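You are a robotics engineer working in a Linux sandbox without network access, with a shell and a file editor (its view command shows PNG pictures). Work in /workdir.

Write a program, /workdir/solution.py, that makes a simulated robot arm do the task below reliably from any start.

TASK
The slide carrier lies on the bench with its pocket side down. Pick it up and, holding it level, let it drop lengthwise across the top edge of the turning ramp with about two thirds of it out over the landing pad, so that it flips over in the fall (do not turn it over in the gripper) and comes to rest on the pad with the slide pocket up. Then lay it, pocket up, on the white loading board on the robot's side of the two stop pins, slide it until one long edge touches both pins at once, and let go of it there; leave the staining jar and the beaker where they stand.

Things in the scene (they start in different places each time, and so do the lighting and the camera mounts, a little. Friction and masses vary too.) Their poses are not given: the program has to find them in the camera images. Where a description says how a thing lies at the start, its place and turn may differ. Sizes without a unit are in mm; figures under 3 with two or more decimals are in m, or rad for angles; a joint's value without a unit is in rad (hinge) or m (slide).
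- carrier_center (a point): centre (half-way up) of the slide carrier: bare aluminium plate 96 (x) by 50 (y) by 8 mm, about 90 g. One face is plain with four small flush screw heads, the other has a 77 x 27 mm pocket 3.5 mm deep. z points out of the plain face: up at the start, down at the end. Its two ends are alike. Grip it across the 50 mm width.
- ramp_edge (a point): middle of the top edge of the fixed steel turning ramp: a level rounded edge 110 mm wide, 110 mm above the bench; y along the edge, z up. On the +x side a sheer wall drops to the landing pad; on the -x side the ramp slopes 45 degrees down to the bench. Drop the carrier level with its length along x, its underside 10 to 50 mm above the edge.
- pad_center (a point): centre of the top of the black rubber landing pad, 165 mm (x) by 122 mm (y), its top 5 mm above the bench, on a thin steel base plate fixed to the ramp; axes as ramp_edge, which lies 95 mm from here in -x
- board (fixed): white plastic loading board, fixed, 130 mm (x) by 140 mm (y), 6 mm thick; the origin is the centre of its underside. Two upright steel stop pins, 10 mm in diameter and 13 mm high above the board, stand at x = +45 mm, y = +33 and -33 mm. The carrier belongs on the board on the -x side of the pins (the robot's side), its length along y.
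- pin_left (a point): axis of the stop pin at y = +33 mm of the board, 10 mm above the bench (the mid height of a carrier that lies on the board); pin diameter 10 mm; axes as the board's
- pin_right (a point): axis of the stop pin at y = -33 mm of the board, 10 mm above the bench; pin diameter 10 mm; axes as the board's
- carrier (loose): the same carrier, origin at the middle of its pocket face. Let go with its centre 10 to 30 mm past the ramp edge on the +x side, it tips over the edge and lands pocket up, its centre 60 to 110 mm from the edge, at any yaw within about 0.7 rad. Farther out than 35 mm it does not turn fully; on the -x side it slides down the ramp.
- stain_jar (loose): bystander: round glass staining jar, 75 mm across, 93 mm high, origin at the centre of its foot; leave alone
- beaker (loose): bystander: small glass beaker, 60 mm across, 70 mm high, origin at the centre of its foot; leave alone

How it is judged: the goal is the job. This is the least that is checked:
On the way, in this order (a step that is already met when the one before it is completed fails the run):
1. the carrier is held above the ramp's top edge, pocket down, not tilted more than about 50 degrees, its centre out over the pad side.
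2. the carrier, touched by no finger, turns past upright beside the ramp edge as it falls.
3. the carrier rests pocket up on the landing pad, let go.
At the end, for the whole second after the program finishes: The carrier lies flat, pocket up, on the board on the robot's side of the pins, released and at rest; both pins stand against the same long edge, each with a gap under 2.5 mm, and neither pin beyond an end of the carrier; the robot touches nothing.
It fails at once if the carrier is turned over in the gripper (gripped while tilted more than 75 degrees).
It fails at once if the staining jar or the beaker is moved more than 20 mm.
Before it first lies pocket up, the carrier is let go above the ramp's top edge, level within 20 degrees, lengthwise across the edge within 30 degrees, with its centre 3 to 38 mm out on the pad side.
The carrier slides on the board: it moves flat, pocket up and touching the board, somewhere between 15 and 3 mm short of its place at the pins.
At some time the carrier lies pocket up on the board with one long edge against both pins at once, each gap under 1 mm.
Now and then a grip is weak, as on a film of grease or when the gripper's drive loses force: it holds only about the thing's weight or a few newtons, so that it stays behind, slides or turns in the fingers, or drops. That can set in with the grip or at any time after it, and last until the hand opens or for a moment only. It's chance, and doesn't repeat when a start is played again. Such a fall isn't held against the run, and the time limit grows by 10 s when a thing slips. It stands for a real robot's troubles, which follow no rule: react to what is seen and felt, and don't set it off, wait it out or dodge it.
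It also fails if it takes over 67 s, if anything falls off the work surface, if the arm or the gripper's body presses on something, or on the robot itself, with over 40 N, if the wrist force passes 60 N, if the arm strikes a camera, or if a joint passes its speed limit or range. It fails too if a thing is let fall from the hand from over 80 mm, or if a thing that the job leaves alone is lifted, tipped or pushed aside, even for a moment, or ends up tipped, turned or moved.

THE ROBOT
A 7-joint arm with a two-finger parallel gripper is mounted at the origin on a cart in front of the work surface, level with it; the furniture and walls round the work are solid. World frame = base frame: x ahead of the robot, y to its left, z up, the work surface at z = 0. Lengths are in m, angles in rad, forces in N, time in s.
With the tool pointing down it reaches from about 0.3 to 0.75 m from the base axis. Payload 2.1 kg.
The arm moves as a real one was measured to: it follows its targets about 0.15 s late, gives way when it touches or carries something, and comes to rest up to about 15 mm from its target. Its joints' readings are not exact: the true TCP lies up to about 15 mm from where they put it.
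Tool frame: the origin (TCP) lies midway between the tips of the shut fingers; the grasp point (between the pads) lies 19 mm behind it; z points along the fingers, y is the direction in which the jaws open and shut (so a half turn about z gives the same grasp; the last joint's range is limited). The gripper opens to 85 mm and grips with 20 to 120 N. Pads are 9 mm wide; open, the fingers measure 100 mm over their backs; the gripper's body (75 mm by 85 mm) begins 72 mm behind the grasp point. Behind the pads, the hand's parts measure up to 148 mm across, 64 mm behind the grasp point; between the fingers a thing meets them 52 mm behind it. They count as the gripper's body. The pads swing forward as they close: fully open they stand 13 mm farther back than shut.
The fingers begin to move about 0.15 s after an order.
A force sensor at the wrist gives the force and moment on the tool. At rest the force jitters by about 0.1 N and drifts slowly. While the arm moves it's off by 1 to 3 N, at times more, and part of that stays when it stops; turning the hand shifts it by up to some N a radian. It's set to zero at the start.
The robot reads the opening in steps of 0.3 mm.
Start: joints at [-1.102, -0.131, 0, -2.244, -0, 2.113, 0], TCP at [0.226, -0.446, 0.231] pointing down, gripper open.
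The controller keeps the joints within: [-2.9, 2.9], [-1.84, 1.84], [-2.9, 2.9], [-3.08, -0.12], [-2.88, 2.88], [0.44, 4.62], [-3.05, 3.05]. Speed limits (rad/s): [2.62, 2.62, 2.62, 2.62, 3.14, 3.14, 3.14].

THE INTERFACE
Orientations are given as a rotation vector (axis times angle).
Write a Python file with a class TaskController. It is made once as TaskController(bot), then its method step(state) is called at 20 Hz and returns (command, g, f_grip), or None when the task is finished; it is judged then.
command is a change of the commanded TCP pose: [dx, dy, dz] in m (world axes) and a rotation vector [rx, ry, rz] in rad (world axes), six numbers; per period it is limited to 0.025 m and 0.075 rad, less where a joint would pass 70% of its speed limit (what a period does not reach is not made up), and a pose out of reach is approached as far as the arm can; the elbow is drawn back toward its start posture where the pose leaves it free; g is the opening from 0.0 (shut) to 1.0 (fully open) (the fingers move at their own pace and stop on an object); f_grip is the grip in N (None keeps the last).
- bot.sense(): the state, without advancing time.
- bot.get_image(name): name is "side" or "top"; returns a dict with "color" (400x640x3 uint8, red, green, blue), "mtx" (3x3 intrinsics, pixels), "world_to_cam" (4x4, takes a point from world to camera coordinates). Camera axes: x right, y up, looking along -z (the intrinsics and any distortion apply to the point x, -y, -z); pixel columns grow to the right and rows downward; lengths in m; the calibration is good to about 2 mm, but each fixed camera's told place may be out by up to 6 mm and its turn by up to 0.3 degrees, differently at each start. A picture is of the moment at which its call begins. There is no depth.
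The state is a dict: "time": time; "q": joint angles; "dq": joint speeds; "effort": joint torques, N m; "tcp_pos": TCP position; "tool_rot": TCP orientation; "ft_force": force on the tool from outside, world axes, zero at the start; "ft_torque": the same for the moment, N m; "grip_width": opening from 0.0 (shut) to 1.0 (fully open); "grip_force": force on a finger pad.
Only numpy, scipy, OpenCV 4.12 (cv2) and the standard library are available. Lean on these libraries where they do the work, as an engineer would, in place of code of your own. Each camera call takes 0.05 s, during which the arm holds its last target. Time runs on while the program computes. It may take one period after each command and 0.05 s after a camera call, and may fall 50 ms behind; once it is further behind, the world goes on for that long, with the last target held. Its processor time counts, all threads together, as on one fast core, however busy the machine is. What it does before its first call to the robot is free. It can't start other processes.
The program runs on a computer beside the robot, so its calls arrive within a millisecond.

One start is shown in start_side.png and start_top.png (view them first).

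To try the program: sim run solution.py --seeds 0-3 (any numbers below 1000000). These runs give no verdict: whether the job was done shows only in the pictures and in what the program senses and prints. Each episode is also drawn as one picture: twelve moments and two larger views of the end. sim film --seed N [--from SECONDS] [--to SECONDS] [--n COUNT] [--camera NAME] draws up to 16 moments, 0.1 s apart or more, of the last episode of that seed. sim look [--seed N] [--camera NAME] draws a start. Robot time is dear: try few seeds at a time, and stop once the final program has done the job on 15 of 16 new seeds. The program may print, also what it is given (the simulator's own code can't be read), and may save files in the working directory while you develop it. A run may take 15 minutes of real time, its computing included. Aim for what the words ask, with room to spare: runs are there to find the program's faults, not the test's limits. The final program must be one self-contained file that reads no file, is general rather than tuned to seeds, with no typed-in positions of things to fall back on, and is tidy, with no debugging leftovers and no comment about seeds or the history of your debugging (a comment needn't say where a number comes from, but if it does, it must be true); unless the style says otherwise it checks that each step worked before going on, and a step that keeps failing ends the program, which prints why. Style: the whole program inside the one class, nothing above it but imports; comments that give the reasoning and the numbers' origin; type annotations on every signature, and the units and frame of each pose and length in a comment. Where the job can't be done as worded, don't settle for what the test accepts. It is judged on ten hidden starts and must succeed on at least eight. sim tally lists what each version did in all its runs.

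View /workdir/start_side.png

View /workdir/start_top.png

```bash
cd /workdir; ls -la; sim --help; sim run --help; sim look --help; sim film --help; nproc; python3 -c "import cv2,scipy,numpy;print(cv2.__version__,scipy.__version__,numpy.__version__)"
```

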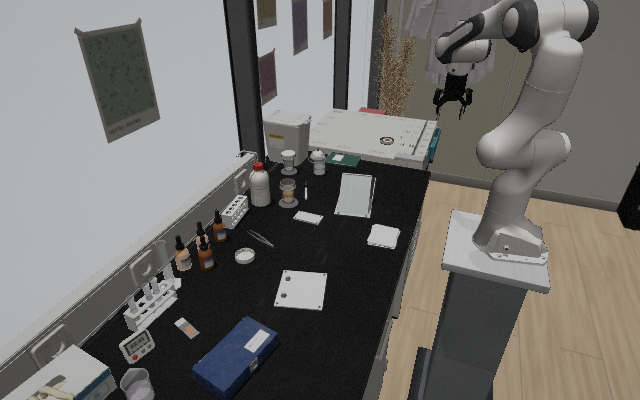

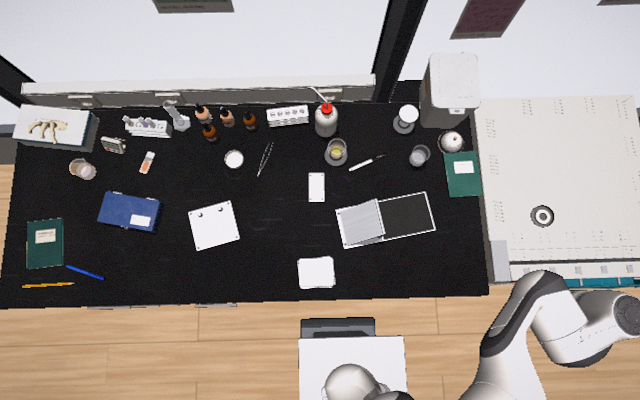

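```text
total 816
drwxr-xr-x  3 agent agent   4096 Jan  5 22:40 .
drwxr-xr-x 23 root  root    4096 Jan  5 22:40 ..
drwxr-xr-x  2 agent agent   4096 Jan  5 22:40 pics
-rw-r--r--  1 agent agent 393470 Jan  1  1970 start_side.png
-rw-r--r--  1 agent agent 424565 Jan  1  1970 start_top.png
usage: sim [-h] {run,look,film,tally} ...

positional arguments:
  {run,look,film,tally}

options:
  -h, --help            show this help message and exit
usage: sim run [-h] [--seeds SEEDS] [--film] program

positional arguments:
  program

options:
  -h, --help     show this help message and exit
  --seeds SEEDS
  --film
usage: sim look [-h] [--seed SEED] [--camera CAMERA]

options:
  -h, --help       show this help message and exit
  --seed SEED
  --camera CAMERA
usage: sim film [-h] [--seed SEED] [--from START] [--to STOP] [--n N]
                [--camera CAMERA]

options:
  -h, --help       show this help message and exit
  --seed SEED
  --from START
  --to STOP
  --n N
  --camera CAMERA
4
4.12.0 1.16.1 2.3.5
```

```bash
cd /workdir; for s in 1 2 3; do sim look --seed $s; done; ls pics
mkdir -p d
cat > grab.py <<'E'
import numpy as np, pickle, time, os
class TaskController:
    def __init__(s, bot):
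        s.bot=bot
    def step(s, st):
        d={n:s.bot.get_image(n) for n in ("top","side")}
        d['top2']=s.bot.get_image('top')
        d['st']=st
        k=len(os.listdir('d'))
        pickle.dump(d,open('d/s%d_%d.pkl'%(k,int(d['top']['color'].sum())%1000),'wb'))
        print(st); print(d['top']['mtx'],d['top']['world_to_cam'],d['side']['mtx'],d['side']['world_to_cam'], d['top'].keys())
        return None
E
sim run grab.py --seeds 0-1; ls d pics; sim tally
```

```text
picture: /workdir/pics/look_1.png
picture: /workdir/pics/look_2.png
picture: /workdir/pics/look_3.png
look_1.png
look_2.png
look_3.png
seed 0: ran (1.45 s)
  peaks (forces smoothed over 0.04 s; joint_speed as a share of its limit): {'wrist_N': 0.04, 'joint_speed': 0.0}
  printed:
    {'time': 0.0, 'q': array([-1.10201969e+00, -1.31282553e-01,  6.27742475e-05, -2.24506906e+00,
           -2.39418896e-07,  2.11265158e+00,  3.73221410e-05]), 'dq': array([-8.14067244e-04, -7.27944680e-04, -8.19249466e-04,  6.08523087e-05,
            3.35915686e-04,  1.60956701e-03,  3.59091487e-05]), 'effort': array([-2.38772908e-02, -2.64954667e+01, -1.37130106e-01,  2.33545692e+01,
            6.83936184e-01,  2.43926991e+00,  2.91603562e-02]), 'tcp_pos': array([ 0.22569009, -0.44558421,  0.23077644]), 'tool_rot': array([-2.67614535e+00,  1.64443318e+00,  1.52557257e-03]), 'ft_force': array([0., 0., 0.]), 'ft_torque': array([-0.00145594, -0.00094176, -0.00218997]), 'grip_force': 0.0, 'grip_width': 0.9985128805620607}
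    [[438.76432681   0.         313.85227744]
     [  0.         438.76432681 195.23811015]
     [  0.           0.           1.        ]] [[-4.22364390e-03 -9.99990509e-01  1.06897237e-03  1.28650976e-01]
     [ 9.76923672e-01 -3.89793229e-03  2.13553146e-01 -5.70022170e-01]
     [-2.13546952e-01  1.94627685e-03  9.76930863e-01 -1.28380181e+00]
     [ 0.00000000e+00  0.00000000e+00  0.00000000e+00  1.00000000e+00]] [[398.17638039   0.         318.52267246]
     [  0.         398.17638039 199.52100045]
     [  0.           0.           1.        ]] [[-0.94231901 -0.3344887  -0.01233621  0.54666308]
     [ 0.16708042 -0.50199395  0.84857893 -0.11807062]
     [-0.29003277  0.79757092  0.52892496 -1.30001432]
     [ 0.          0.          0.          1.        ]] dict_keys(['color', 'mtx', 'world_to_cam'])
seed 1: ran (1.45 s)
  peaks (forces smoothed over 0.04 s; joint_speed as a share of its limit): {'wrist_N': 0.04, 'joint_speed': 0.0}
  printed:
    {'time': 0.0, 'q': array([-1.10199575e+00, -1.31260619e-01,  2.93968619e-05, -2.24509288e+00,
            6.52149935e-06,  2.11271489e+00, -9.98416006e-06]), 'dq': array([-0.00068673, -0.00040454,  0.00084216,  0.0008142 ,  0.00044523,
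            0.00094857,  0.00028539]), 'effort': array([-2.12182741e-02, -2.64756811e+01, -1.27618442e-01,  2.33781217e+01,
            7.01560954e-01,  2.44686897e+00,  2.88505667e-02]), 'tcp_pos': array([ 0.22569061, -0.44559123,  0.2307601 ]), 'tool_rot': array([-2.67617429e+00,  1.64438707e+00,  1.49371168e-03]), 'ft_force': array([0., 0., 0.]), 'ft_torque': array([ 0.00216108, -0.00494446,  0.00146287]), 'grip_force': 0.0, 'grip_width': 0.9985128805620607}
    [[438.76432681   0.         313.85227744]
     [  0.         438.76432681 195.23811015]
     [  0.           0.           1.        ]] [[-0.01897637 -0.99981502  0.00313571  0.11928502]
     [ 0.98168121 -0.01803731  0.18967513 -0.53581869]
     [-0.18958348  0.00667761  0.9818419  -1.29352488]
     [ 0.          0.          0.          1.        ]] [[398.17638039   0.         318.52267246]
     [  0.         398.17638039 199.52100045]
     [  0.           0.           1.        ]] [[-0.94810421 -0.31789254 -0.00653744  0.54211822]
     [ 0.16783124 -0.51780267  0.83887607 -0.11196501]
     [-0.27005755  0.79424475  0.54428319 -1.32335474]
     [ 0.          0.          0.          1.        ]] dict_keys(['color', 'mtx', 'world_to_cam'])
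2 run
d:
s0_128.pkl
s1_117.pkl

pics:
look_1.png
look_2.png
look_3.png
version 1, grab.py: 2 runs, on seeds 0-1; peak wrist force 0 N, highest fall 0 mm, largest shift of a thing to be left alone 0 mm
The program as it stands hasn't run.
```

View /workdir/pics/look_1.png

View /workdir/pics/look_2.png

View /workdir/pics/look_3.png

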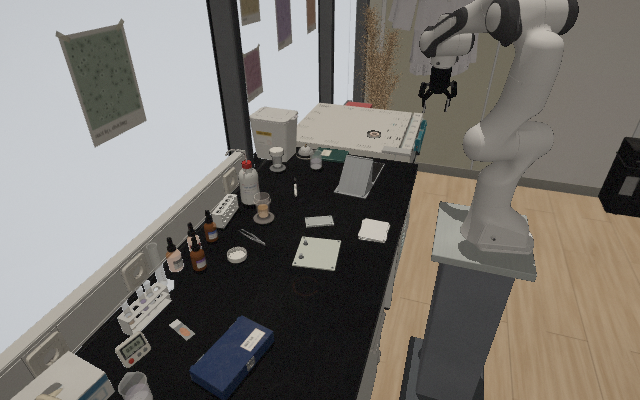

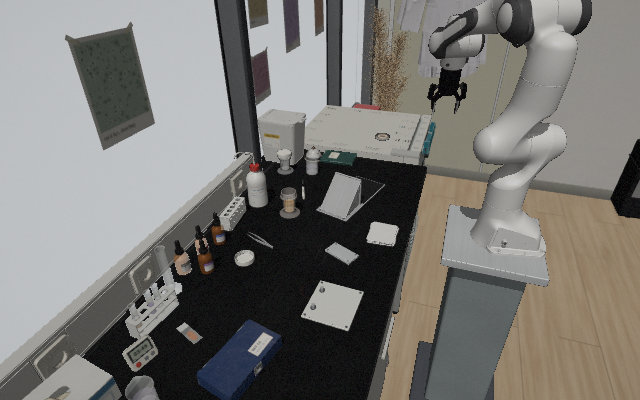

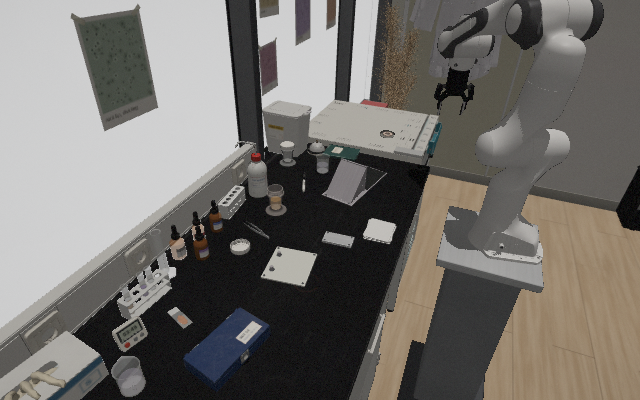

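```bash
cd /workdir; rm d/*; for s in 0 1 2 3 4 5 6 7 8 9 10 11; do sim run grab.py --seeds $s >/dev/null; mv d/s*_*.pkl d/$s.pkl; done; ls d
cat > lib.py <<'E'
import numpy as np, cv2, pickle
def load(s): return pickle.load(open(f'd/{s}.pkl','rb'))
def proj(im,P):
    P=np.asarray(P,float); c=P@im['world_to_cam'][:3,:3].T+im['world_to_cam'][:3,3]
    K=im['mtx']; return np.stack([K[0,0]*c[...,0]/-c[...,2]+K[0,2],K[1,1]*c[...,1]/c[...,2]+K[1,2]],-1)
def ortho(im,z=0,x=(0.2,0.85),y=(-0.55,0.55),r=0.001):
    X,Y=np.meshgrid(np.arange(x[1],x[0],-r),np.arange(y[1],y[0],-r),indexing='ij')
    uv=proj(im,np.stack([X,Y,X*0+z],-1)).astype(np.float32)
    return cv2.remap(im['color'],uv[...,0],uv[...,1],cv2.INTER_CUBIC)
def save(n,a): cv2.imwrite(n,a[...,::-1] if a.ndim==3 else a)
E
python3 -c "
from lib import *
o=[ortho(load(s)['top'],r=0.002) for s in range(12)]
save('o.png',np.vstack([np.hstack(o[i:i+3]) for i in range(0,12,3)]))
o=[ortho(load(s)[c],x=(0.3,0.75),y=(-0.5,0.45),r=0.001) for s in range(3) for c in ('top','side')]
save('o2.png',np.vstack([np.hstack(o[i:i+2]) for i in range(0,6,2)]))
d=load(0);print(np.std(d['top']['color'].astype(float)-d['top2']['color']))
for c in ('top','side'): print(np.linalg.inv(d[c]['world_to_cam'])[:3,3])
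"
```

View /workdir/o.png

View /workdir/o2.png

```text
0.pkl
1.pkl
10.pkl
11.pkl
2.pkl
3.pkl
4.pkl
5.pkl
6.pkl
7.pkl
8.pkl
9.pkl
4.648672040829455
[0.28325956 0.12892648 1.37577811]
[0.15781154 1.16043551 0.79454601]
```

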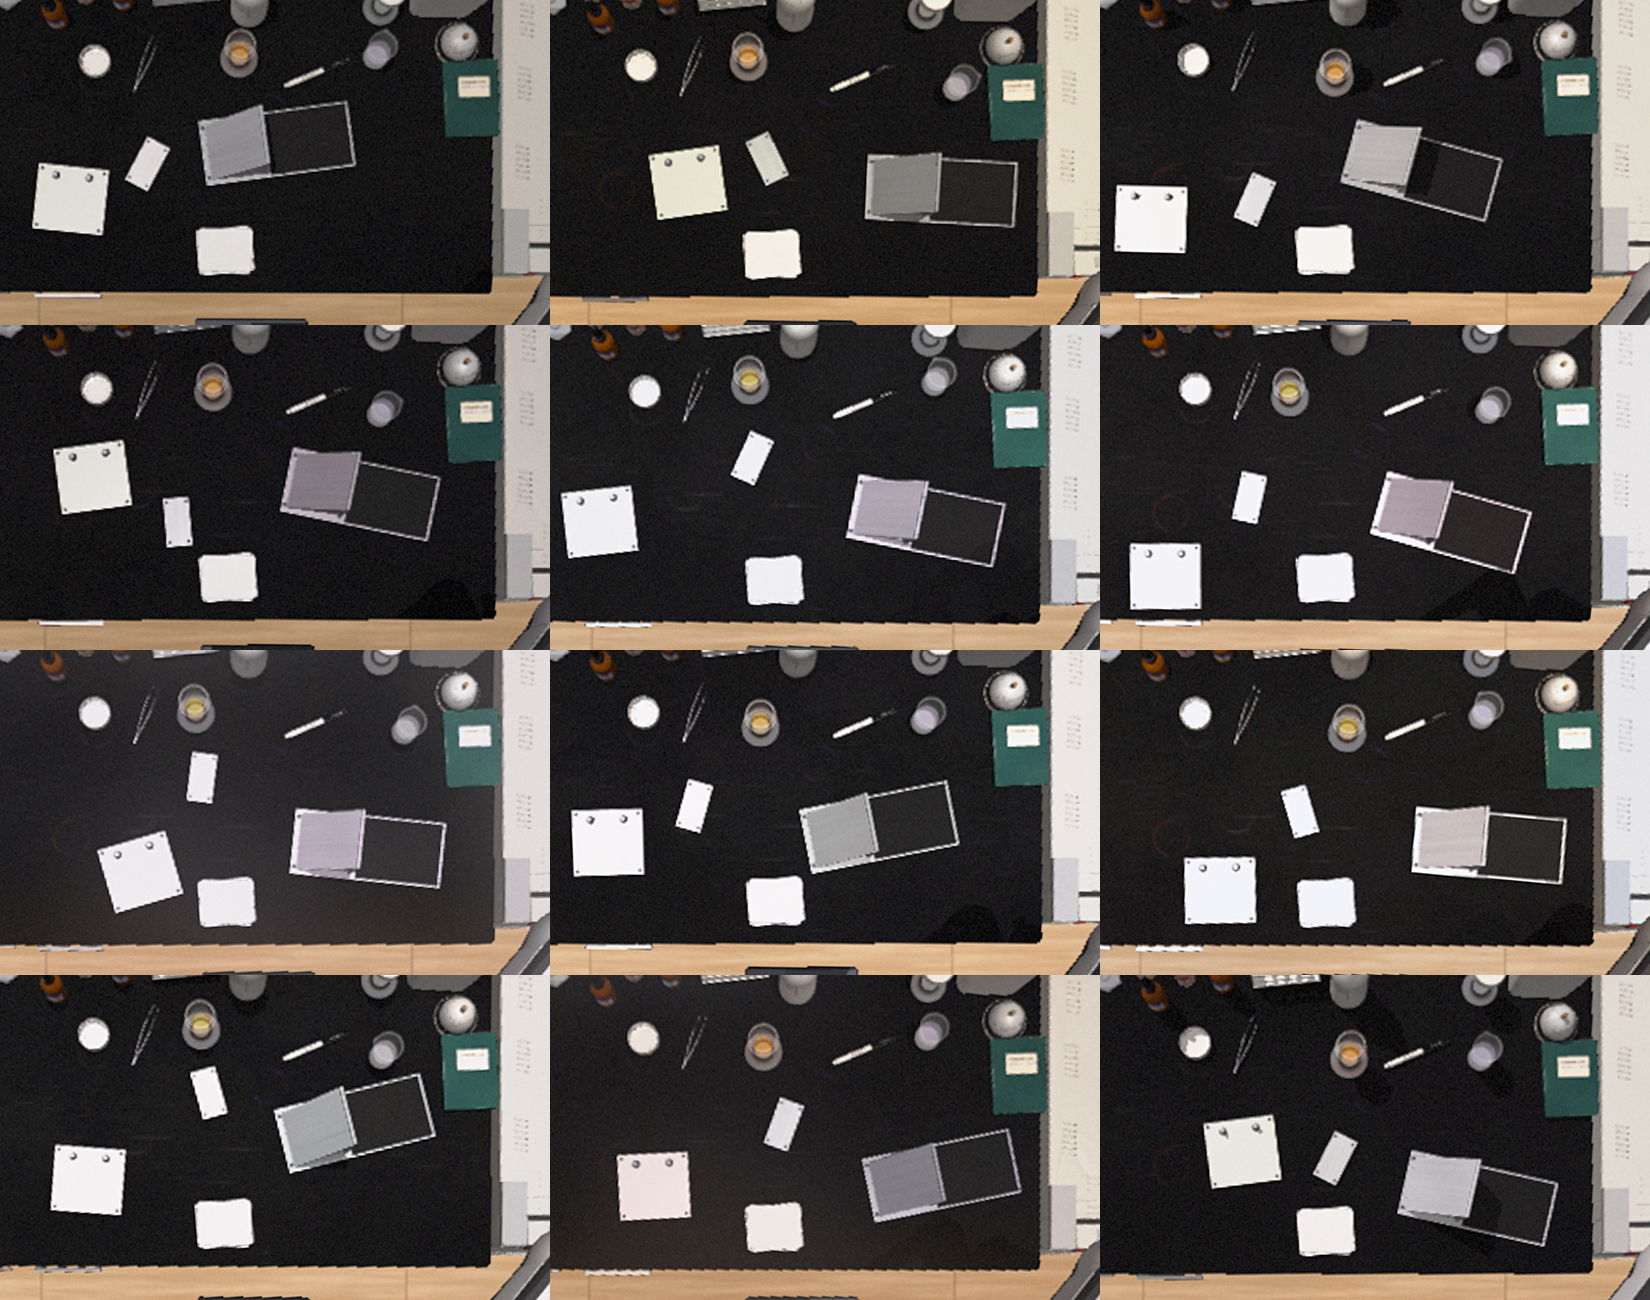

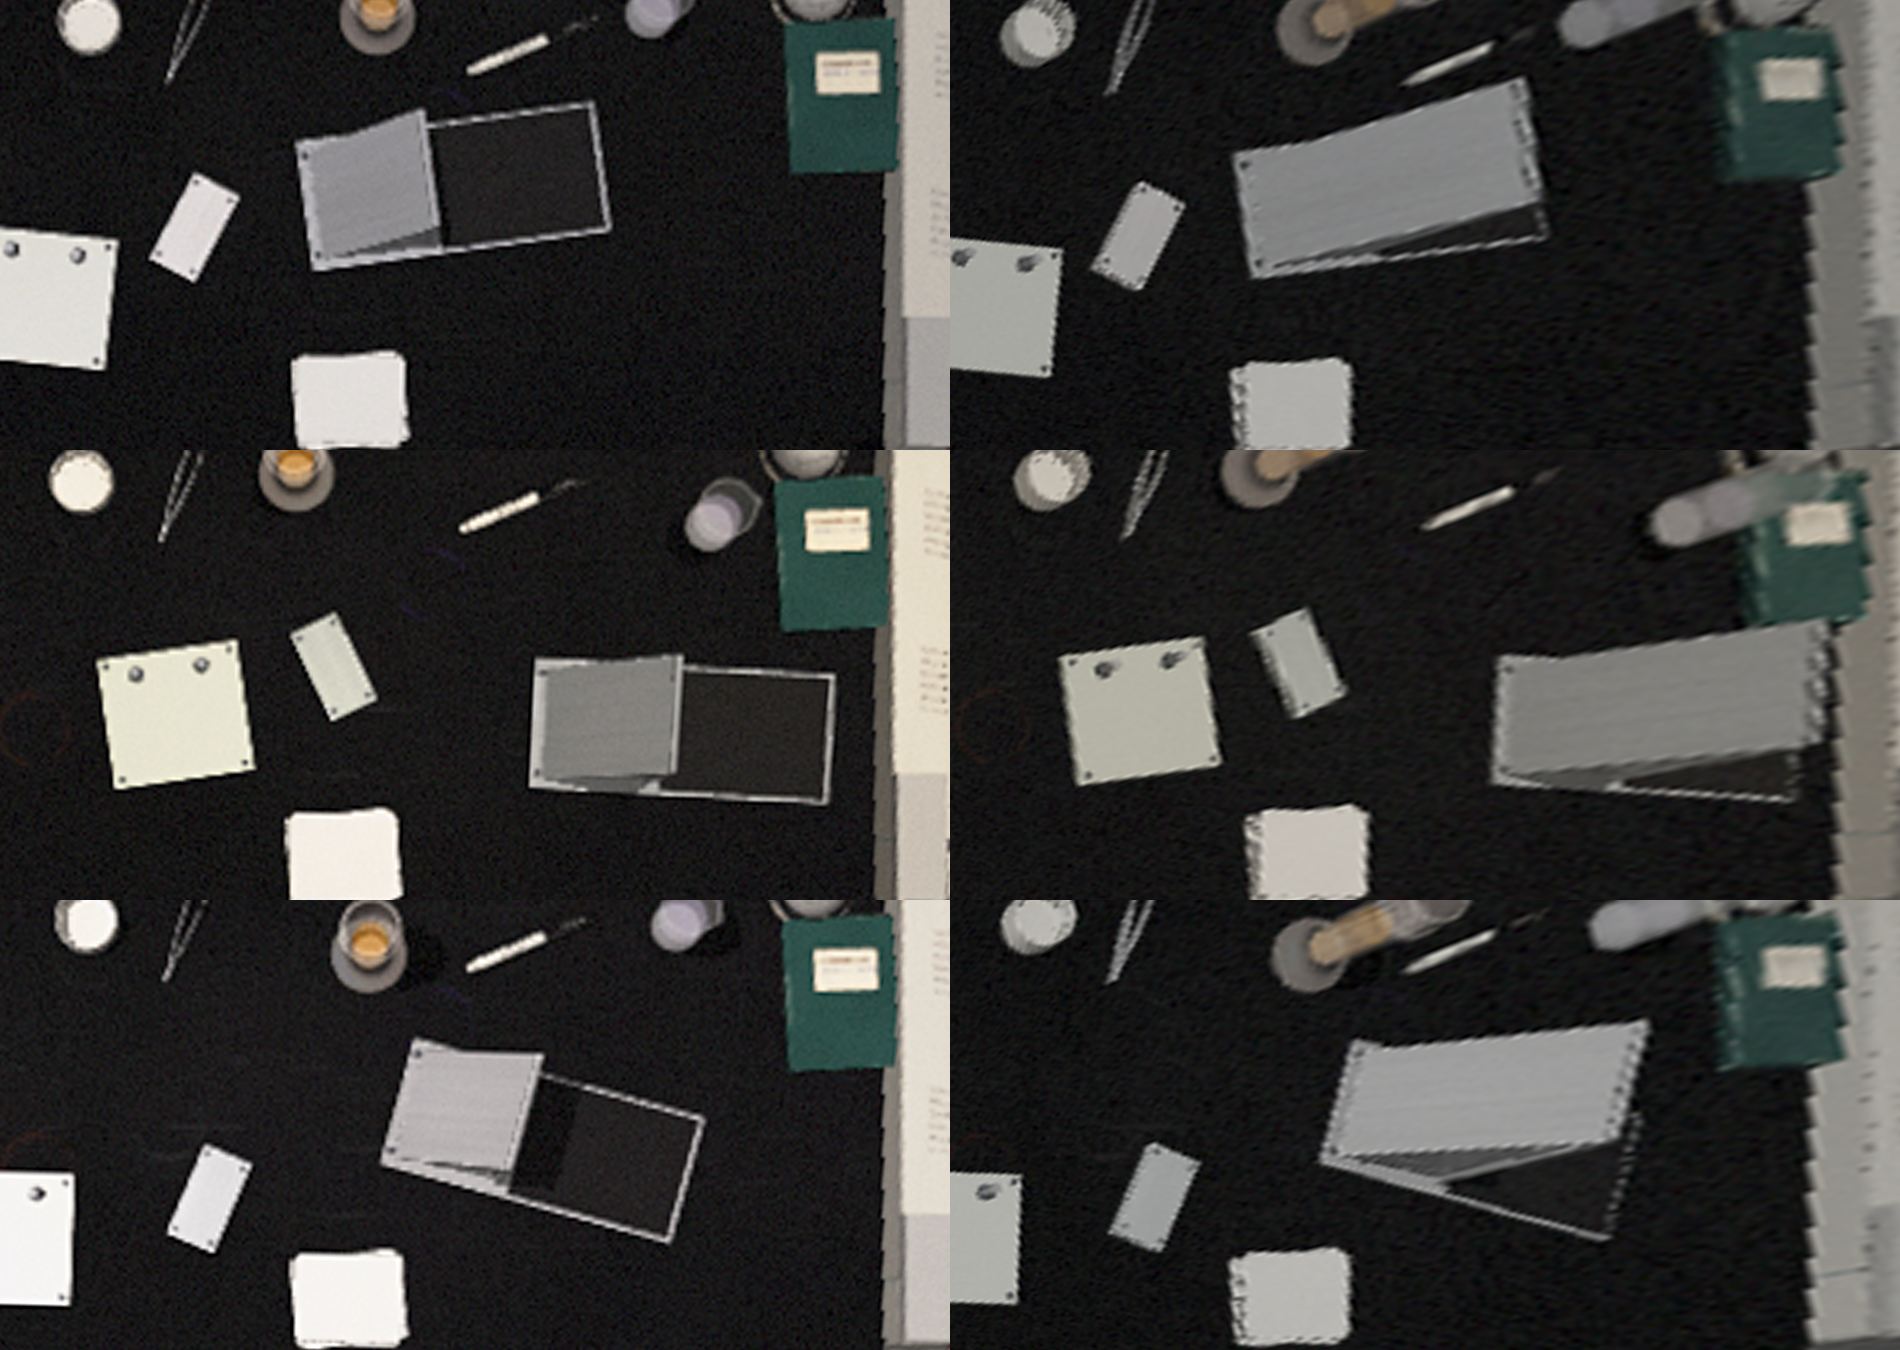

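```bash
cd /workdir; cat > t1.py <<'E'
from lib import *
o=[]
for s in (0,1,5,10):
    d=load(s)
    a=cv2.resize(d['top']['color'][160:280,170:470],None,fx=4,fy=4,interpolation=cv2.INTER_NEAREST)
    b=cv2.resize(d['side']['color'][140:260,270:420],None,fx=4,fy=4,interpolation=cv2.INTER_NEAREST)
    o.append(np.hstack([a,b]))
save('o.png',np.vstack(o))
for s in range(12):
    g=ortho(load(s)['top'],z=0.004,x=(0.27,0.8),y=(-0.42,0.6)).mean(2).astype(np.float32)
    bg=np.median(g); m=(g>bg+35).astype(np.uint8)
    cs,_=cv2.findContours(m,cv2.RETR_EXTERNAL,cv2.CHAIN_APPROX_NONE)
    print(s,round(bg),[(np.round(cv2.minAreaRect(c)[1]).tolist()) for c in cs if cv2.contourArea(c)>3000])
E
python3 t1.py
```

View /workdir/o.png

```text
0 21 [[100.0, 117.0], [145.0, 135.0], [55.0, 101.0], [149.0, 304.0], [67.0, 64.0], [209.0, 94.0], [58.0, 82.0], [97.0, 74.0], [73.0, 75.0]]
1 23 [[100.0, 117.0], [303.0, 144.0], [134.0, 145.0], [100.0, 55.0], [59.0, 81.0], [65.0, 65.0], [206.0, 111.0], [74.0, 98.0], [74.0, 76.0]]
2 25 [[101.0, 118.0], [146.0, 135.0], [55.0, 101.0], [305.0, 152.0], [95.0, 75.0], [67.0, 63.0], [61.0, 82.0], [227.0, 100.0]]
3 22 [[100.0, 117.0], [101.0, 55.0], [305.0, 151.0], [135.0, 145.0], [58.0, 77.0], [67.0, 64.0], [188.0, 94.0], [97.0, 74.0], [72.0, 76.0]]
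4 28 [[100.0, 116.0], [134.0, 145.0], [303.0, 146.0], [55.0, 101.0], [66.0, 64.0], [60.0, 81.0], [97.0, 75.0], [233.0, 102.0]]
5 30 [[101.0, 117.0], [134.0, 144.0], [304.0, 149.0], [56.0, 101.0], [59.0, 80.0], [66.0, 64.0], [75.0, 96.0], [234.0, 100.0]]
6 43 [[101.0, 116.0], [135.0, 145.0], [305.0, 145.0], [55.0, 102.0], [59.0, 80.0], [66.0, 63.0], [192.0, 99.0], [98.0, 74.0], [71.0, 76.0]]
7 28 [[101.0, 116.0], [135.0, 144.0], [142.0, 305.0], [56.0, 102.0], [76.0, 95.0], [59.0, 81.0], [67.0, 64.0], [223.0, 102.0]]
8 29 [[100.0, 116.0], [135.0, 145.0], [305.0, 148.0], [102.0, 55.0], [95.0, 76.0], [66.0, 66.0], [61.0, 82.0], [233.0, 96.0]]
9 27 [[100.0, 116.0], [145.0, 135.0], [146.0, 305.0], [102.0, 56.0], [61.0, 81.0], [67.0, 64.0], [225.0, 100.0], [99.0, 75.0]]
10 33 [[100.0, 116.0], [135.0, 145.0], [135.0, 303.0], [55.0, 101.0], [95.0, 74.0], [66.0, 64.0], [58.0, 79.0], [71.0, 74.0]]
11 23 [[101.0, 116.0], [304.0, 145.0], [55.0, 101.0], [134.0, 145.0], [59.0, 80.0], [97.0, 74.0], [66.0, 64.0], [231.0, 99.0]]
```

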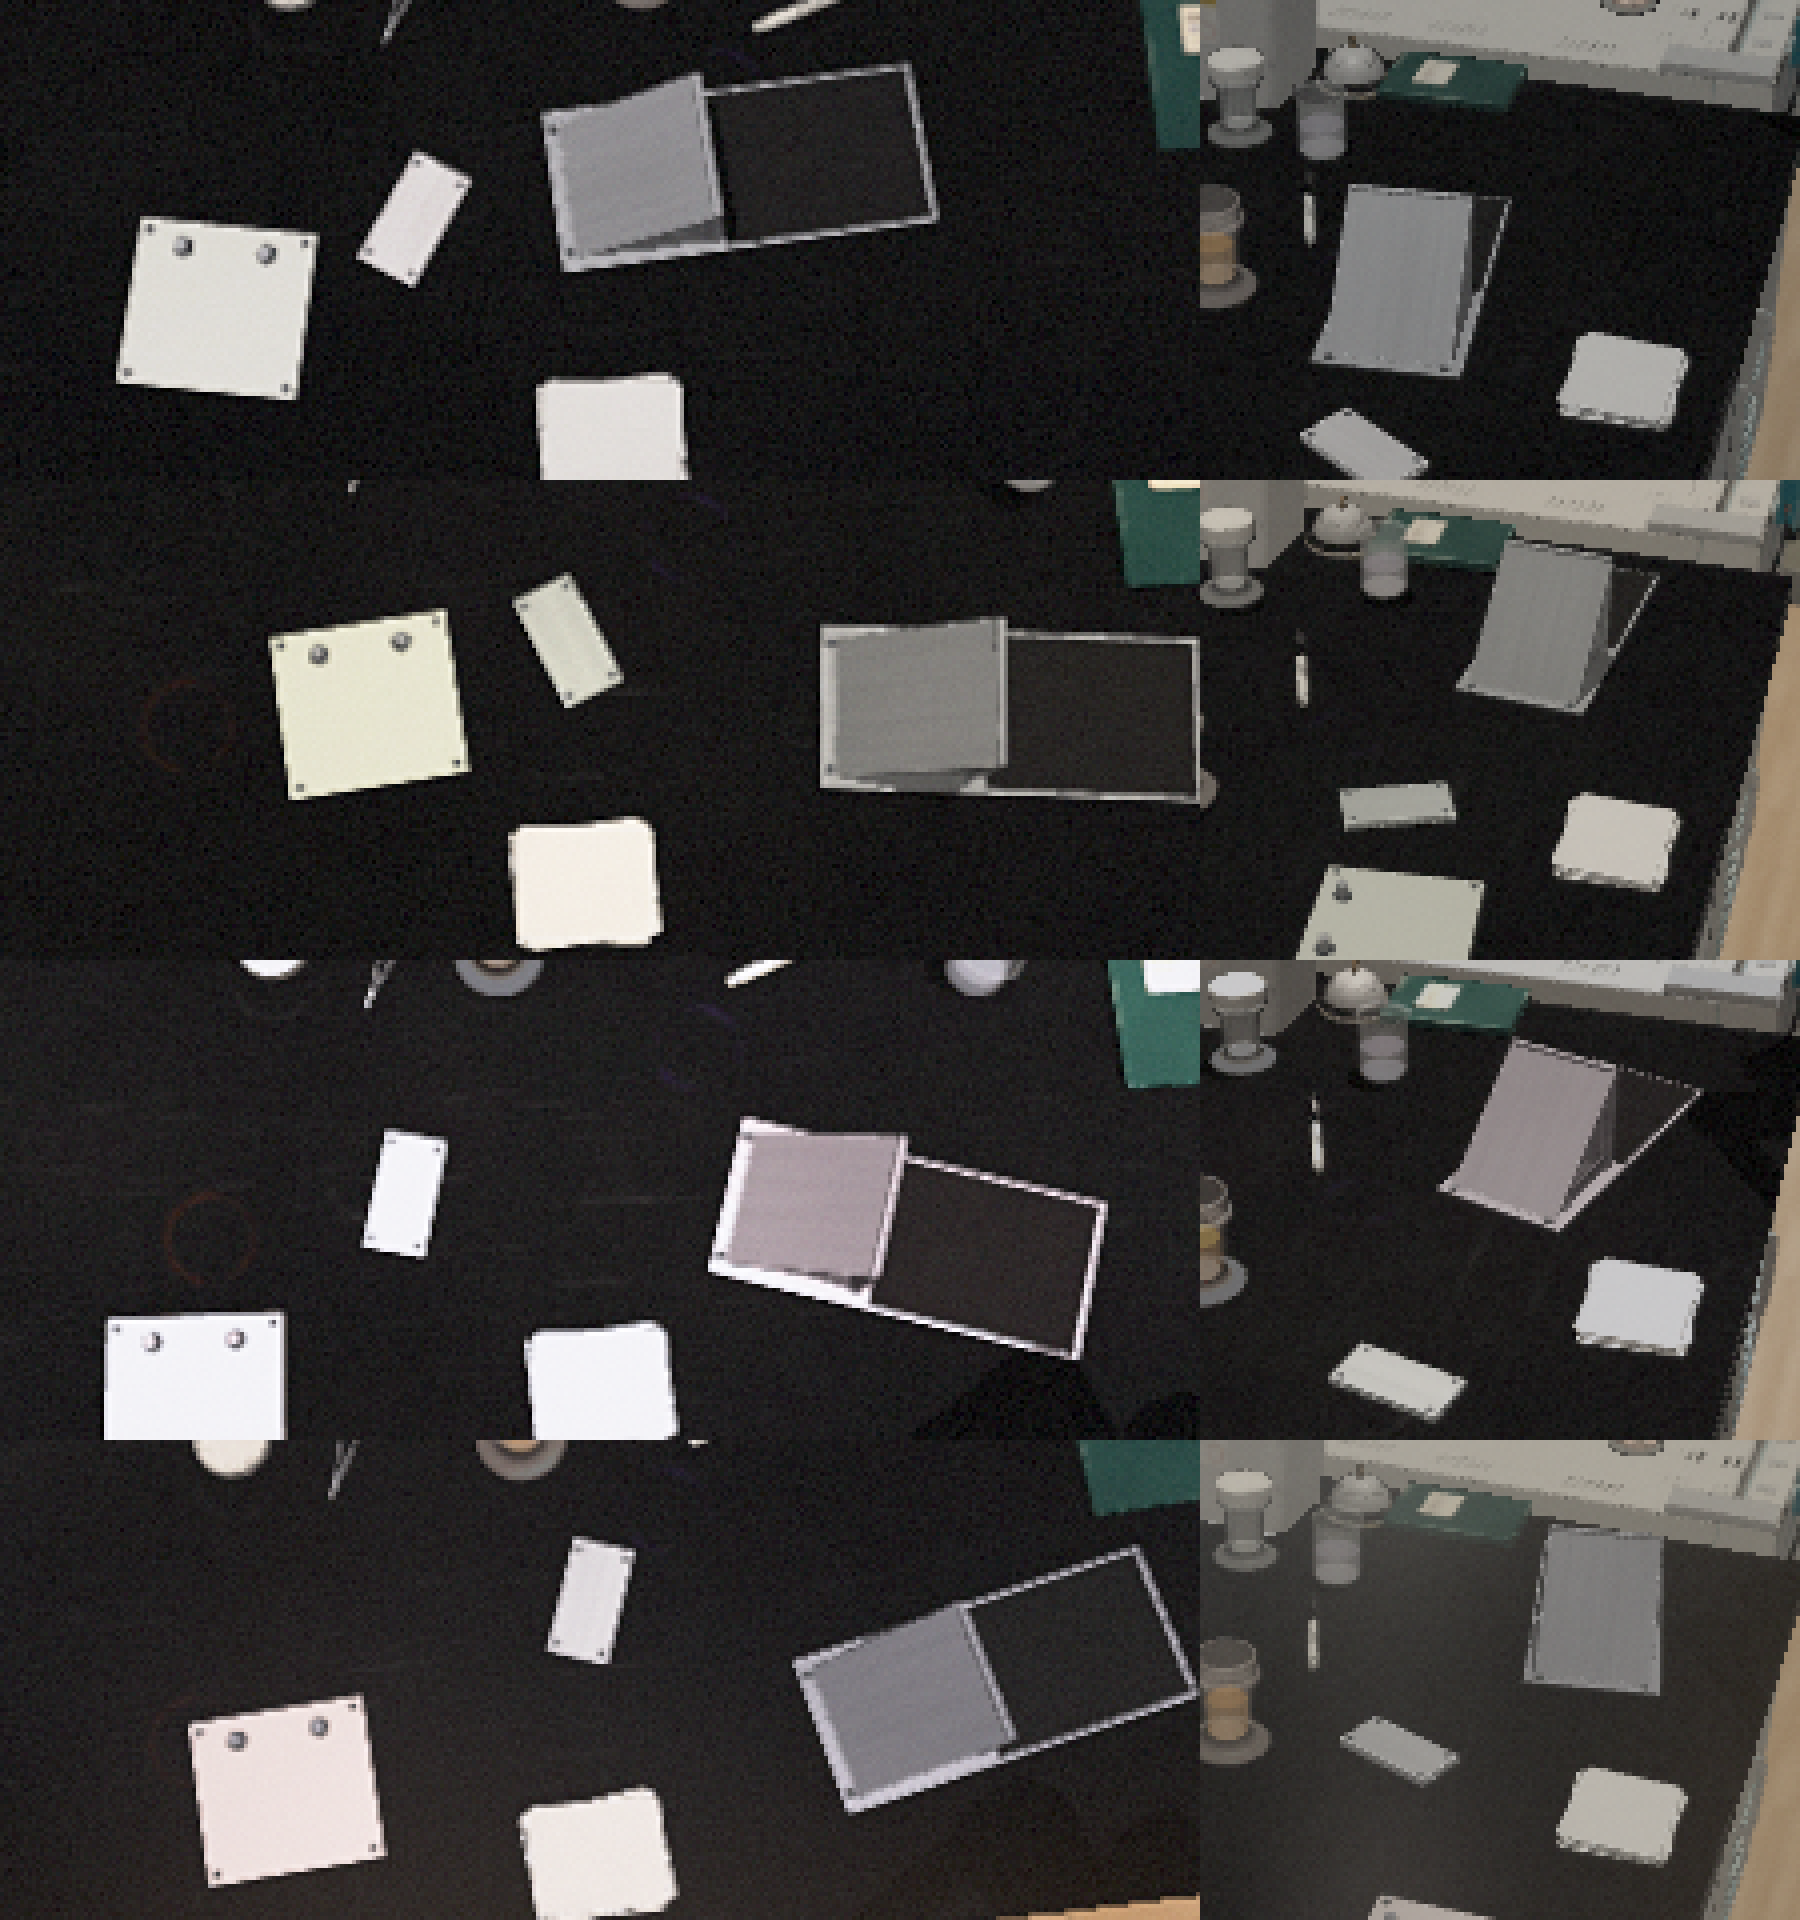

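```bash
cd /workdir; cat > core.py <<'E'
import cv2, pickle
import numpy as np
from scipy.ndimage import map_coordinates
from scipy.optimize import least_squares
from scipy.spatial.transform import Rotation

class Core:
    def __init__(self, bot):
        self.bot=bot; self.log=[]; self.imgs={}; self.g=1.0; self.tag=''
        self.job=None
    def step(self, st):
        self.st=st
        if self.job is None:
            self.ref=st['tcp_pos'].copy(); self.cp=self.ref.copy(); self.cr=Rotation.from_rotvec(st['tool_rot'])
            x=self.cr.apply([1,0,0]); self.yaw=np.arctan2(x[1],x[0]); self.trim=np.zeros(3); self.rtrim=np.zeros(3)
            self.job=self.run()
        try: next(self.job)
        except StopIteration:
            pickle.dump((self.log,self.imgs),open('exp.pkl','wb')); return None
        p=self.ref+self.trim; r=Rotation.from_rotvec(self.rtrim)*self.down(self.yaw)
        d=np.r_[p-self.cp,(r*self.cr.inv()).as_rotvec()]; self.cp=p; self.cr=r
        self.log.append(dict(st,ref=self.ref.copy(),cp=p,yaw=self.yaw,rerr=self.rerr(),rtrim=self.rtrim.copy(),tag=self.tag,g=self.g))
        return d,self.g,60.
    def down(self,yaw): return Rotation.from_euler('xz',[np.pi,yaw])
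    def rerr(self): return (self.down(self.yaw)*Rotation.from_rotvec(self.st['tool_rot']).inv()).as_rotvec()
    def move(self,p,yaw=None,v=.3):
        p0,y0=self.ref.copy(),self.yaw; yaw=y0 if yaw is None else yaw; p=np.array(p)
        n=int(20*max(np.linalg.norm(p-p0)/v,abs(yaw-y0)/.8,.4))
        for i in range(1,n+1):
            s=.5-.5*np.cos(np.pi*i/n); self.ref=p0+s*(p-p0); self.yaw=y0+s*(yaw-y0); yield
    def wait(self,t):
        for _ in range(round(t*20)): yield
    def settle(self,t,k=.15):
        for _ in range(round(t*20)):
            self.trim+=k*(self.ref-self.st['tcp_pos']); self.rtrim+=k*self.rerr(); yield
    def snap(self,n):
        self.imgs[n]={c:self.bot.get_image(c) for c in ('top','side')}; self.imgs[n]['st']=self.st
        return self.view(self.imgs[n]['top'])
    def view(self,im):
        return dict(gray=im['color'].mean(2,dtype=np.float32),P=im['mtx']@np.diag([1,-1,-1.])@im['world_to_cam'][:3])
    def project(self,v,X):
        h=X@v['P'][:,:3].T+v['P'][:,3]; return h[...,:2]/h[...,2:]
    def place(self,pose,X):
        c,s=np.cos(pose[3]),np.sin(pose[3]); return np.asarray(X)@np.array([[c,s,0],[-s,c,0],[0,0,1]])+pose[:3]
    def blobs(self,v,z):
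        r=.002; A=np.array([[r,0,.2],[0,r,-.6],[0,0,z],[0,0,1]])
        g=cv2.warpPerspective(v['gray'],v['P']@A,(320,620),flags=cv2.INTER_LINEAR|cv2.WARP_INVERSE_MAP)
        m=(g>np.percentile(g,35)+35).astype(np.uint8)
        out=[]
        for c in cv2.findContours(m,cv2.RETR_LIST,cv2.CHAIN_APPROX_SIMPLE)[0]:
            (u,w),(a,b),t=cv2.minAreaRect(c); t=np.radians(t)
            if a<b: a,b,t=b,a,t+np.pi/2
            if b*r>.02: out.append((np.r_[(A@[u,w,1])[:2],0,t],a*r,b*r))
        return out
    def outline(self,x0,x1,hw,z,step=.004):
        C=np.array([[x0,-hw,z],[x1,-hw,z],[x1,hw,z],[x0,hw,z]]); P=[];N=[]
        for a,b in zip(C,np.roll(C,-1,0)):
            L=np.linalg.norm(b-a); t=(b-a)/L
            for s in np.linspace(.005,L-.005,int(L/step)): P.append(a+s*t); N.append([t[1],-t[0],0])
        return np.array(P),np.array(N)
    def edges(self,v,pose,P,N,thick,reach):
        W=self.place(pose,P); Nw=self.place(pose,N)-pose[:3]
        eye=-np.linalg.solve(v['P'][:,:3],v['P'][:,3])
        P=P-np.outer(((eye-W)*Nw).sum(1)>0,[0,0,thick]); W=self.place(pose,P)
        uv=self.project(v,W); t=self.project(v,W+1e-3*np.cross([0,0,1],Nw))-uv
        n=t[:,::-1]*[1,-1]; n/=np.linalg.norm(n,axis=1)[:,None]
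        n*=np.sign((n*(self.project(v,W+1e-3*Nw)-uv)).sum(1))[:,None]
        s=np.arange(-reach-.75,reach+.76,.25); q=uv[:,None]+s[:,None]*n[:,None]
        pr=map_coordinates(v['gray'],[q[...,1],q[...,0]],order=1)
        d=pr[:,:-6]-pr[:,6:]; k=d.argmax(1)
        ok=(d.max(1)>25)&(k>0)&(k<d.shape[1]-1)
        return P[ok],(uv+s[3:-3][k][:,None]*n)[ok],n[ok],N[ok]
    def fit(self,vs,pose,P,N,thick,free=[0,1,3],reaches=(3,1.5)):
        pose=pose.copy()
        for reach in reaches:
            E=[self.edges(v,pose,P,N,thick,reach) for v in vs]
            def f(x):
                pose[free]=x
                return np.concatenate([((self.project(v,self.place(pose,p))-q)*n).sum(1) for v,(p,q,n,_) in zip(vs,E)])
            r=f(least_squares(f,pose[free],loss='cauchy',f_scale=reach/4,x_scale='jac').x)
        return pose,r,E
    def bright(self,v,X):
        q=self.project(v,X); return map_coordinates(v['gray'],[q[...,1],q[...,0]],order=1)
    def survey(self,v):
        B=self.blobs(v,.004)
        best=lambda L,W:min(B,key=lambda b:abs(b[1]-L)+abs(b[2]-W))[0]
        car=best(.1,.054); bo=best(.144,.134); ra=best(.303,.143)
        if self.bright(v,self.place(ra,[[.09,0,0]]))>self.bright(v,self.place(ra,[[-.09,0,0]])): ra[3]+=np.pi
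        ra[:3]=self.place(ra,[-.0315,0,0])
        car=self.fit([v],car,*self.outline(-.048,.048,.025,.008),.008)
        bo=min((bo+[0,0,0,k*np.pi/2] for k in range(4)),key=lambda p:self.bright(v,self.place(p,[[.045,.033,.012],[.045,-.033,.012]])).sum())
        bo=self.fit([v],bo,*self.outline(-.065,.065,.07,.006),.006)
        ra=self.fit([v],ra,*self.outline(-.1185,.1815,.065,.002),.002,reaches=(5,2,1.5))
        return car,bo,ra
E
cat > t2.py <<'E'
from lib import *
from core import *
np.set_printoptions(precision=4,suppress=True,linewidth=200)
c=Core(None)
for s in range(12):
    d=load(s); v=c.view(d['top']); vs=c.view(d['side'])
    for nm,(p,r,E),o in zip('cbr',c.survey(v),[(-.048,.048,.025,.008),(-.065,.065,.07,.006),(-.1185,.1815,.065,.002)]):
        N=E[0][3]; sd=[np.median(r[(N@n)>.9])*3.2 for n in ([1,0,0],[-1,0,0],[0,1,0],[0,-1,0])]
        p2=c.fit([vs],p,*c.outline(*o),o[3],reaches=(6,3,1.5))[0]
        print(s,nm,p,np.round(sd,1),(abs(r)<.6).sum(),len(r),np.round((p2-p)*1000,1))
E
python3 t2.py
cat > exp_tail.py <<'E'
class TaskController(Core):
    def run(self):
        (car,_,_),(bo,_,_),(ra,_,_)=self.survey(self.snap('start'))
        w=lambda a,c:(a-c+np.pi/2)%np.pi-np.pi/2+c
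        self.tag='over'; yield from self.move([car[0],car[1],.2],w(car[3],0))
        self.tag='low'; yield from self.move([car[0],car[1],.04]); yield from self.wait(.7)
        self.tag='settle'; yield from self.settle(1.5); self.snap('pre')
        f0=self.st['ft_force'].copy(); self.tag='touch'
        while self.st['ft_force'][2]-f0[2]<8 and self.ref[2]>-.03:
            self.ref[2]-=.001; yield
        self.tag='stay'; yield from self.wait(.4); z0=self.st['tcp_pos'][2]; print('z0',z0)
        self.tag='up'; self.ref[2]=z0+.011; yield from self.wait(.3); yield from self.settle(1)
        self.tag='close'; self.g=0; yield from self.wait(1.2); self.snap('grip')
        self.tag='lift'; yield from self.move(self.ref+[0,0,.03]); yield from self.wait(.5); self.snap('lift')
        yaw=w(ra[3],-1.2)
        self.tag='turn'; yield from self.move(self.ref+[0,0,.02],yaw); yield from self.wait(.5); self.snap('turn')
        self.tag='lift2'; yield from self.move(self.ref+[0,0,.09]); yield from self.wait(.5); self.snap('lift2')
        p=self.place(ra,[.018,0,0]); p[2]=self.ref[2]-.005
        self.tag='ramp'; yield from self.move(p); yield from self.wait(.3); yield from self.settle(1.2); self.snap('ramp')
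        self.tag='open'; self.g=1; yield from self.wait(1.2); self.snap('drop')
        self.tag='away'; yield from self.move(self.ref+[-.05,.2,.05]); yield from self.wait(.3); self.snap('away')
E
cat core.py exp_tail.py > exp.py; sim run exp.py --seeds 0; ls pics
```

```text
0 c [0.5223 0.2556 0.     2.6547] [-0.1  0.1  0.  -0.1] 72 72 [-10.1  11.1   0.    1.6]
0 b [0.4521 0.4089 0.     6.1788] [-0.1  0.   0.  -0.1] 134 134 [-8.4  6.8  0.   5.7]
0 r [0.5597 0.0283 0.     4.8469] [-0.8 -0.8 -0.8 -0.8] 192 200 [-9.3 13.6  0.   1. ]
1 c [0.5327 0.1169 0.     0.4515] [ 0.8  0.8 -0.7 -0.7] 72 72 [  2.8 -10.5   0.    0.6]
1 b [0.4851 0.2743 0.     6.4238] [-0.  0.  0. -0.] 134 134 [  3.  -10.3   0.   -0.2]
1 r [ 0.4709 -0.2     0.      4.6578] [-0.   0.  -0.8 -0.7] 198 202 [  2.3 -13.3   0.   -8. ]
2 c [0.4513 0.241  0.     2.7328] [-0.   0.  -0.  -0.1] 72 72 [0.4 9.5 0.  3.7]
2 b [0.4124 0.4481 0.     6.2523] [-0.8 -0.8  0.  -0.1] 134 134 [ 0.1  5.8  0.  -0. ]
2 r [ 0.5176 -0.0614  0.      4.445 ] [-0.9 -0.7 -0.8 -0.7] 194 200 [ 0.5 12.6  0.  -4.9]
3 c [0.4564 0.1952 0.     0.0867] [-0.5 -0.7 -0.8 -0.8] 71 72 [  1.7  -1.8   0.  -11.5]
3 b [0.5456 0.3649 0.     6.4188] [-0.  0.  0. -0.] 134 134 [ 2.8 -1.6  0.  -3. ]
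3 r [ 0.5185 -0.1386  0.      4.5103] [-1.  -0.7 -0.8 -0.8] 192 199 [ 1.1 -6.2  0.  -9.8]
4 c [0.5838 0.1462 0.     2.7224] [-0.   0.  -0.  -0.1] 72 72 [4.3 5.4 0.  0.2]
4 b [0.4568 0.4506 0.     6.3935] [ 0.   0.  -0.   0.1] 134 134 [4.  0.1 0.  7.9]
4 r [ 0.4657 -0.1698  0.      4.511 ] [ 0.  -0.  -0.8 -0.7] 199 202 [7.1 3.4 0.  3.9]
5 c [0.5049 0.2515 0.     2.9248] [ 0.1 -0.1 -0.1 -0.4] 72 72 [2.3 0.3 0.  6.3]
5 b [0.3526 0.4242 0.     1.5784] [0.  2.  0.1 nan] 68 70 [ 0.3 -3.2  0.   0.4]
5 r [ 0.4637 -0.1203  0.      4.4363] [-0.1  0.  -0.8 -0.7] 199 201 [ 2.3 -1.6  0.  -4.1]
6 c [0.5947 0.1465 0.     3.016 ] [-0.1  0.1 -0.8 -0.8] 72 72 [  1.4   1.2   0.  -12.6]
6 b [0.4068 0.2698 0.     6.568 ] [-0.   0.  -0.1 -0.7] 134 134 [ 0.5  3.3  0.  -8.5]
6 r [ 0.4571 -0.1533  0.      4.6133] [-0.8 -0.8 -0.8 -0.8] 198 204 [ -2.2   1.8   0.  -10.5]
7 c [0.5382 0.2619 0.     2.8722] [ 0.  -0.1 -0.2 -0.5] 72 72 [  2.4   0.3   0.  -14.7]
7 b [0.4656 0.4343 0.     6.3121] [ 0.  -0.1  0.   0. ] 134 134 [-0.4 -0.6  0.  -0.7]
7 r [ 0.4902 -0.0768  0.      4.9072] [-0.8 -0.8 -0.8 -0.8] 200 207 [ 0.8  0.1  0.  23. ]
8 c [0.5271 0.1509 0.     0.2868] [ 0.  -0.  -0.8 -0.8] 72 72 [  0.1 -12.4   0.  -10.6]
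8 b [0.3699 0.31   0.     6.2961] [-0.7 -0.1 -0.  -0.8] 134 134 [ -0.8 -11.3   0.    1.3]
8 r [ 0.4622 -0.1958  0.      4.6317] [-0.8 -0.8 -0.8 -0.8] 195 201 [ -0.  -15.5   0.   -2.2]
9 c [0.6142 0.1329 0.     0.2724] [ 0.1 -0.1 -0.5 -0.7] 72 72 [-10.3  18.1   0.   10.5]
9 b [0.4405 0.3738 0.     6.2094] [-0. -0.  0. -0.] 134 134 [-7.3  7.3  0.   8.6]
9 r [ 0.5466 -0.128   0.      4.9611] [-0.8 -0.8 -0.8 -0.8] 193 200 [-6.6 17.6  0.   6.3]
10 c [0.551  0.0834 0.     2.7844] [-0.1  0.1 -0.1 -0.7] 72 72 [-1.1  9.7  0.  24.5]
10 b [0.428  0.3424 0.     6.3307] [-0.1  0.1  0.  -0.1] 134 134 [-0.8  5.3  0.   7.3]
10 r [ 0.443  -0.2015  0.      4.916 ] [-0.  -0.  -0.8 -0.8] 211 214 [1.5 8.2 0.  8.7]
11 c [0.4836 0.0805 0.     2.6723] [ 0.   0.  -0.7 -0.7] 72 72 [19.7 -2.4  0.   5.7]
11 b [0.497  0.2656 0.     6.4136] [ 0.1 -0.  -0.  -0.8] 134 134 [18.6 -1.7  0.   3.1]
11 r [ 0.411  -0.1739  0.      4.4914] [-0.8 -0.8 -0.8 -0.8] 200 202 [19.6 -3.2  0.  -1.5]
seed 0: ran (21.1 s)
  peaks (forces smoothed over 0.04 s; joint_speed as a share of its limit): {'wrist_N': 9.82, 'joint_speed': 0.37}
  printed:
    z0 -0.00673404002400876
seed 0 drawn, picture: /workdir/pics/film_15_0.png
1 run
film_15_0.png
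look_1.png
look_2.png
look_3.png
numpy/_core/fromnumeric.py:3860: RuntimeWarning: Mean of empty slice.
  return _methods._mean(a, axis=axis, dtype=dtype,
numpy/_core/_methods.py:144: RuntimeWarning: invalid value encountered in scalar divide
  ret = ret.dtype.type(ret / rcount)
```

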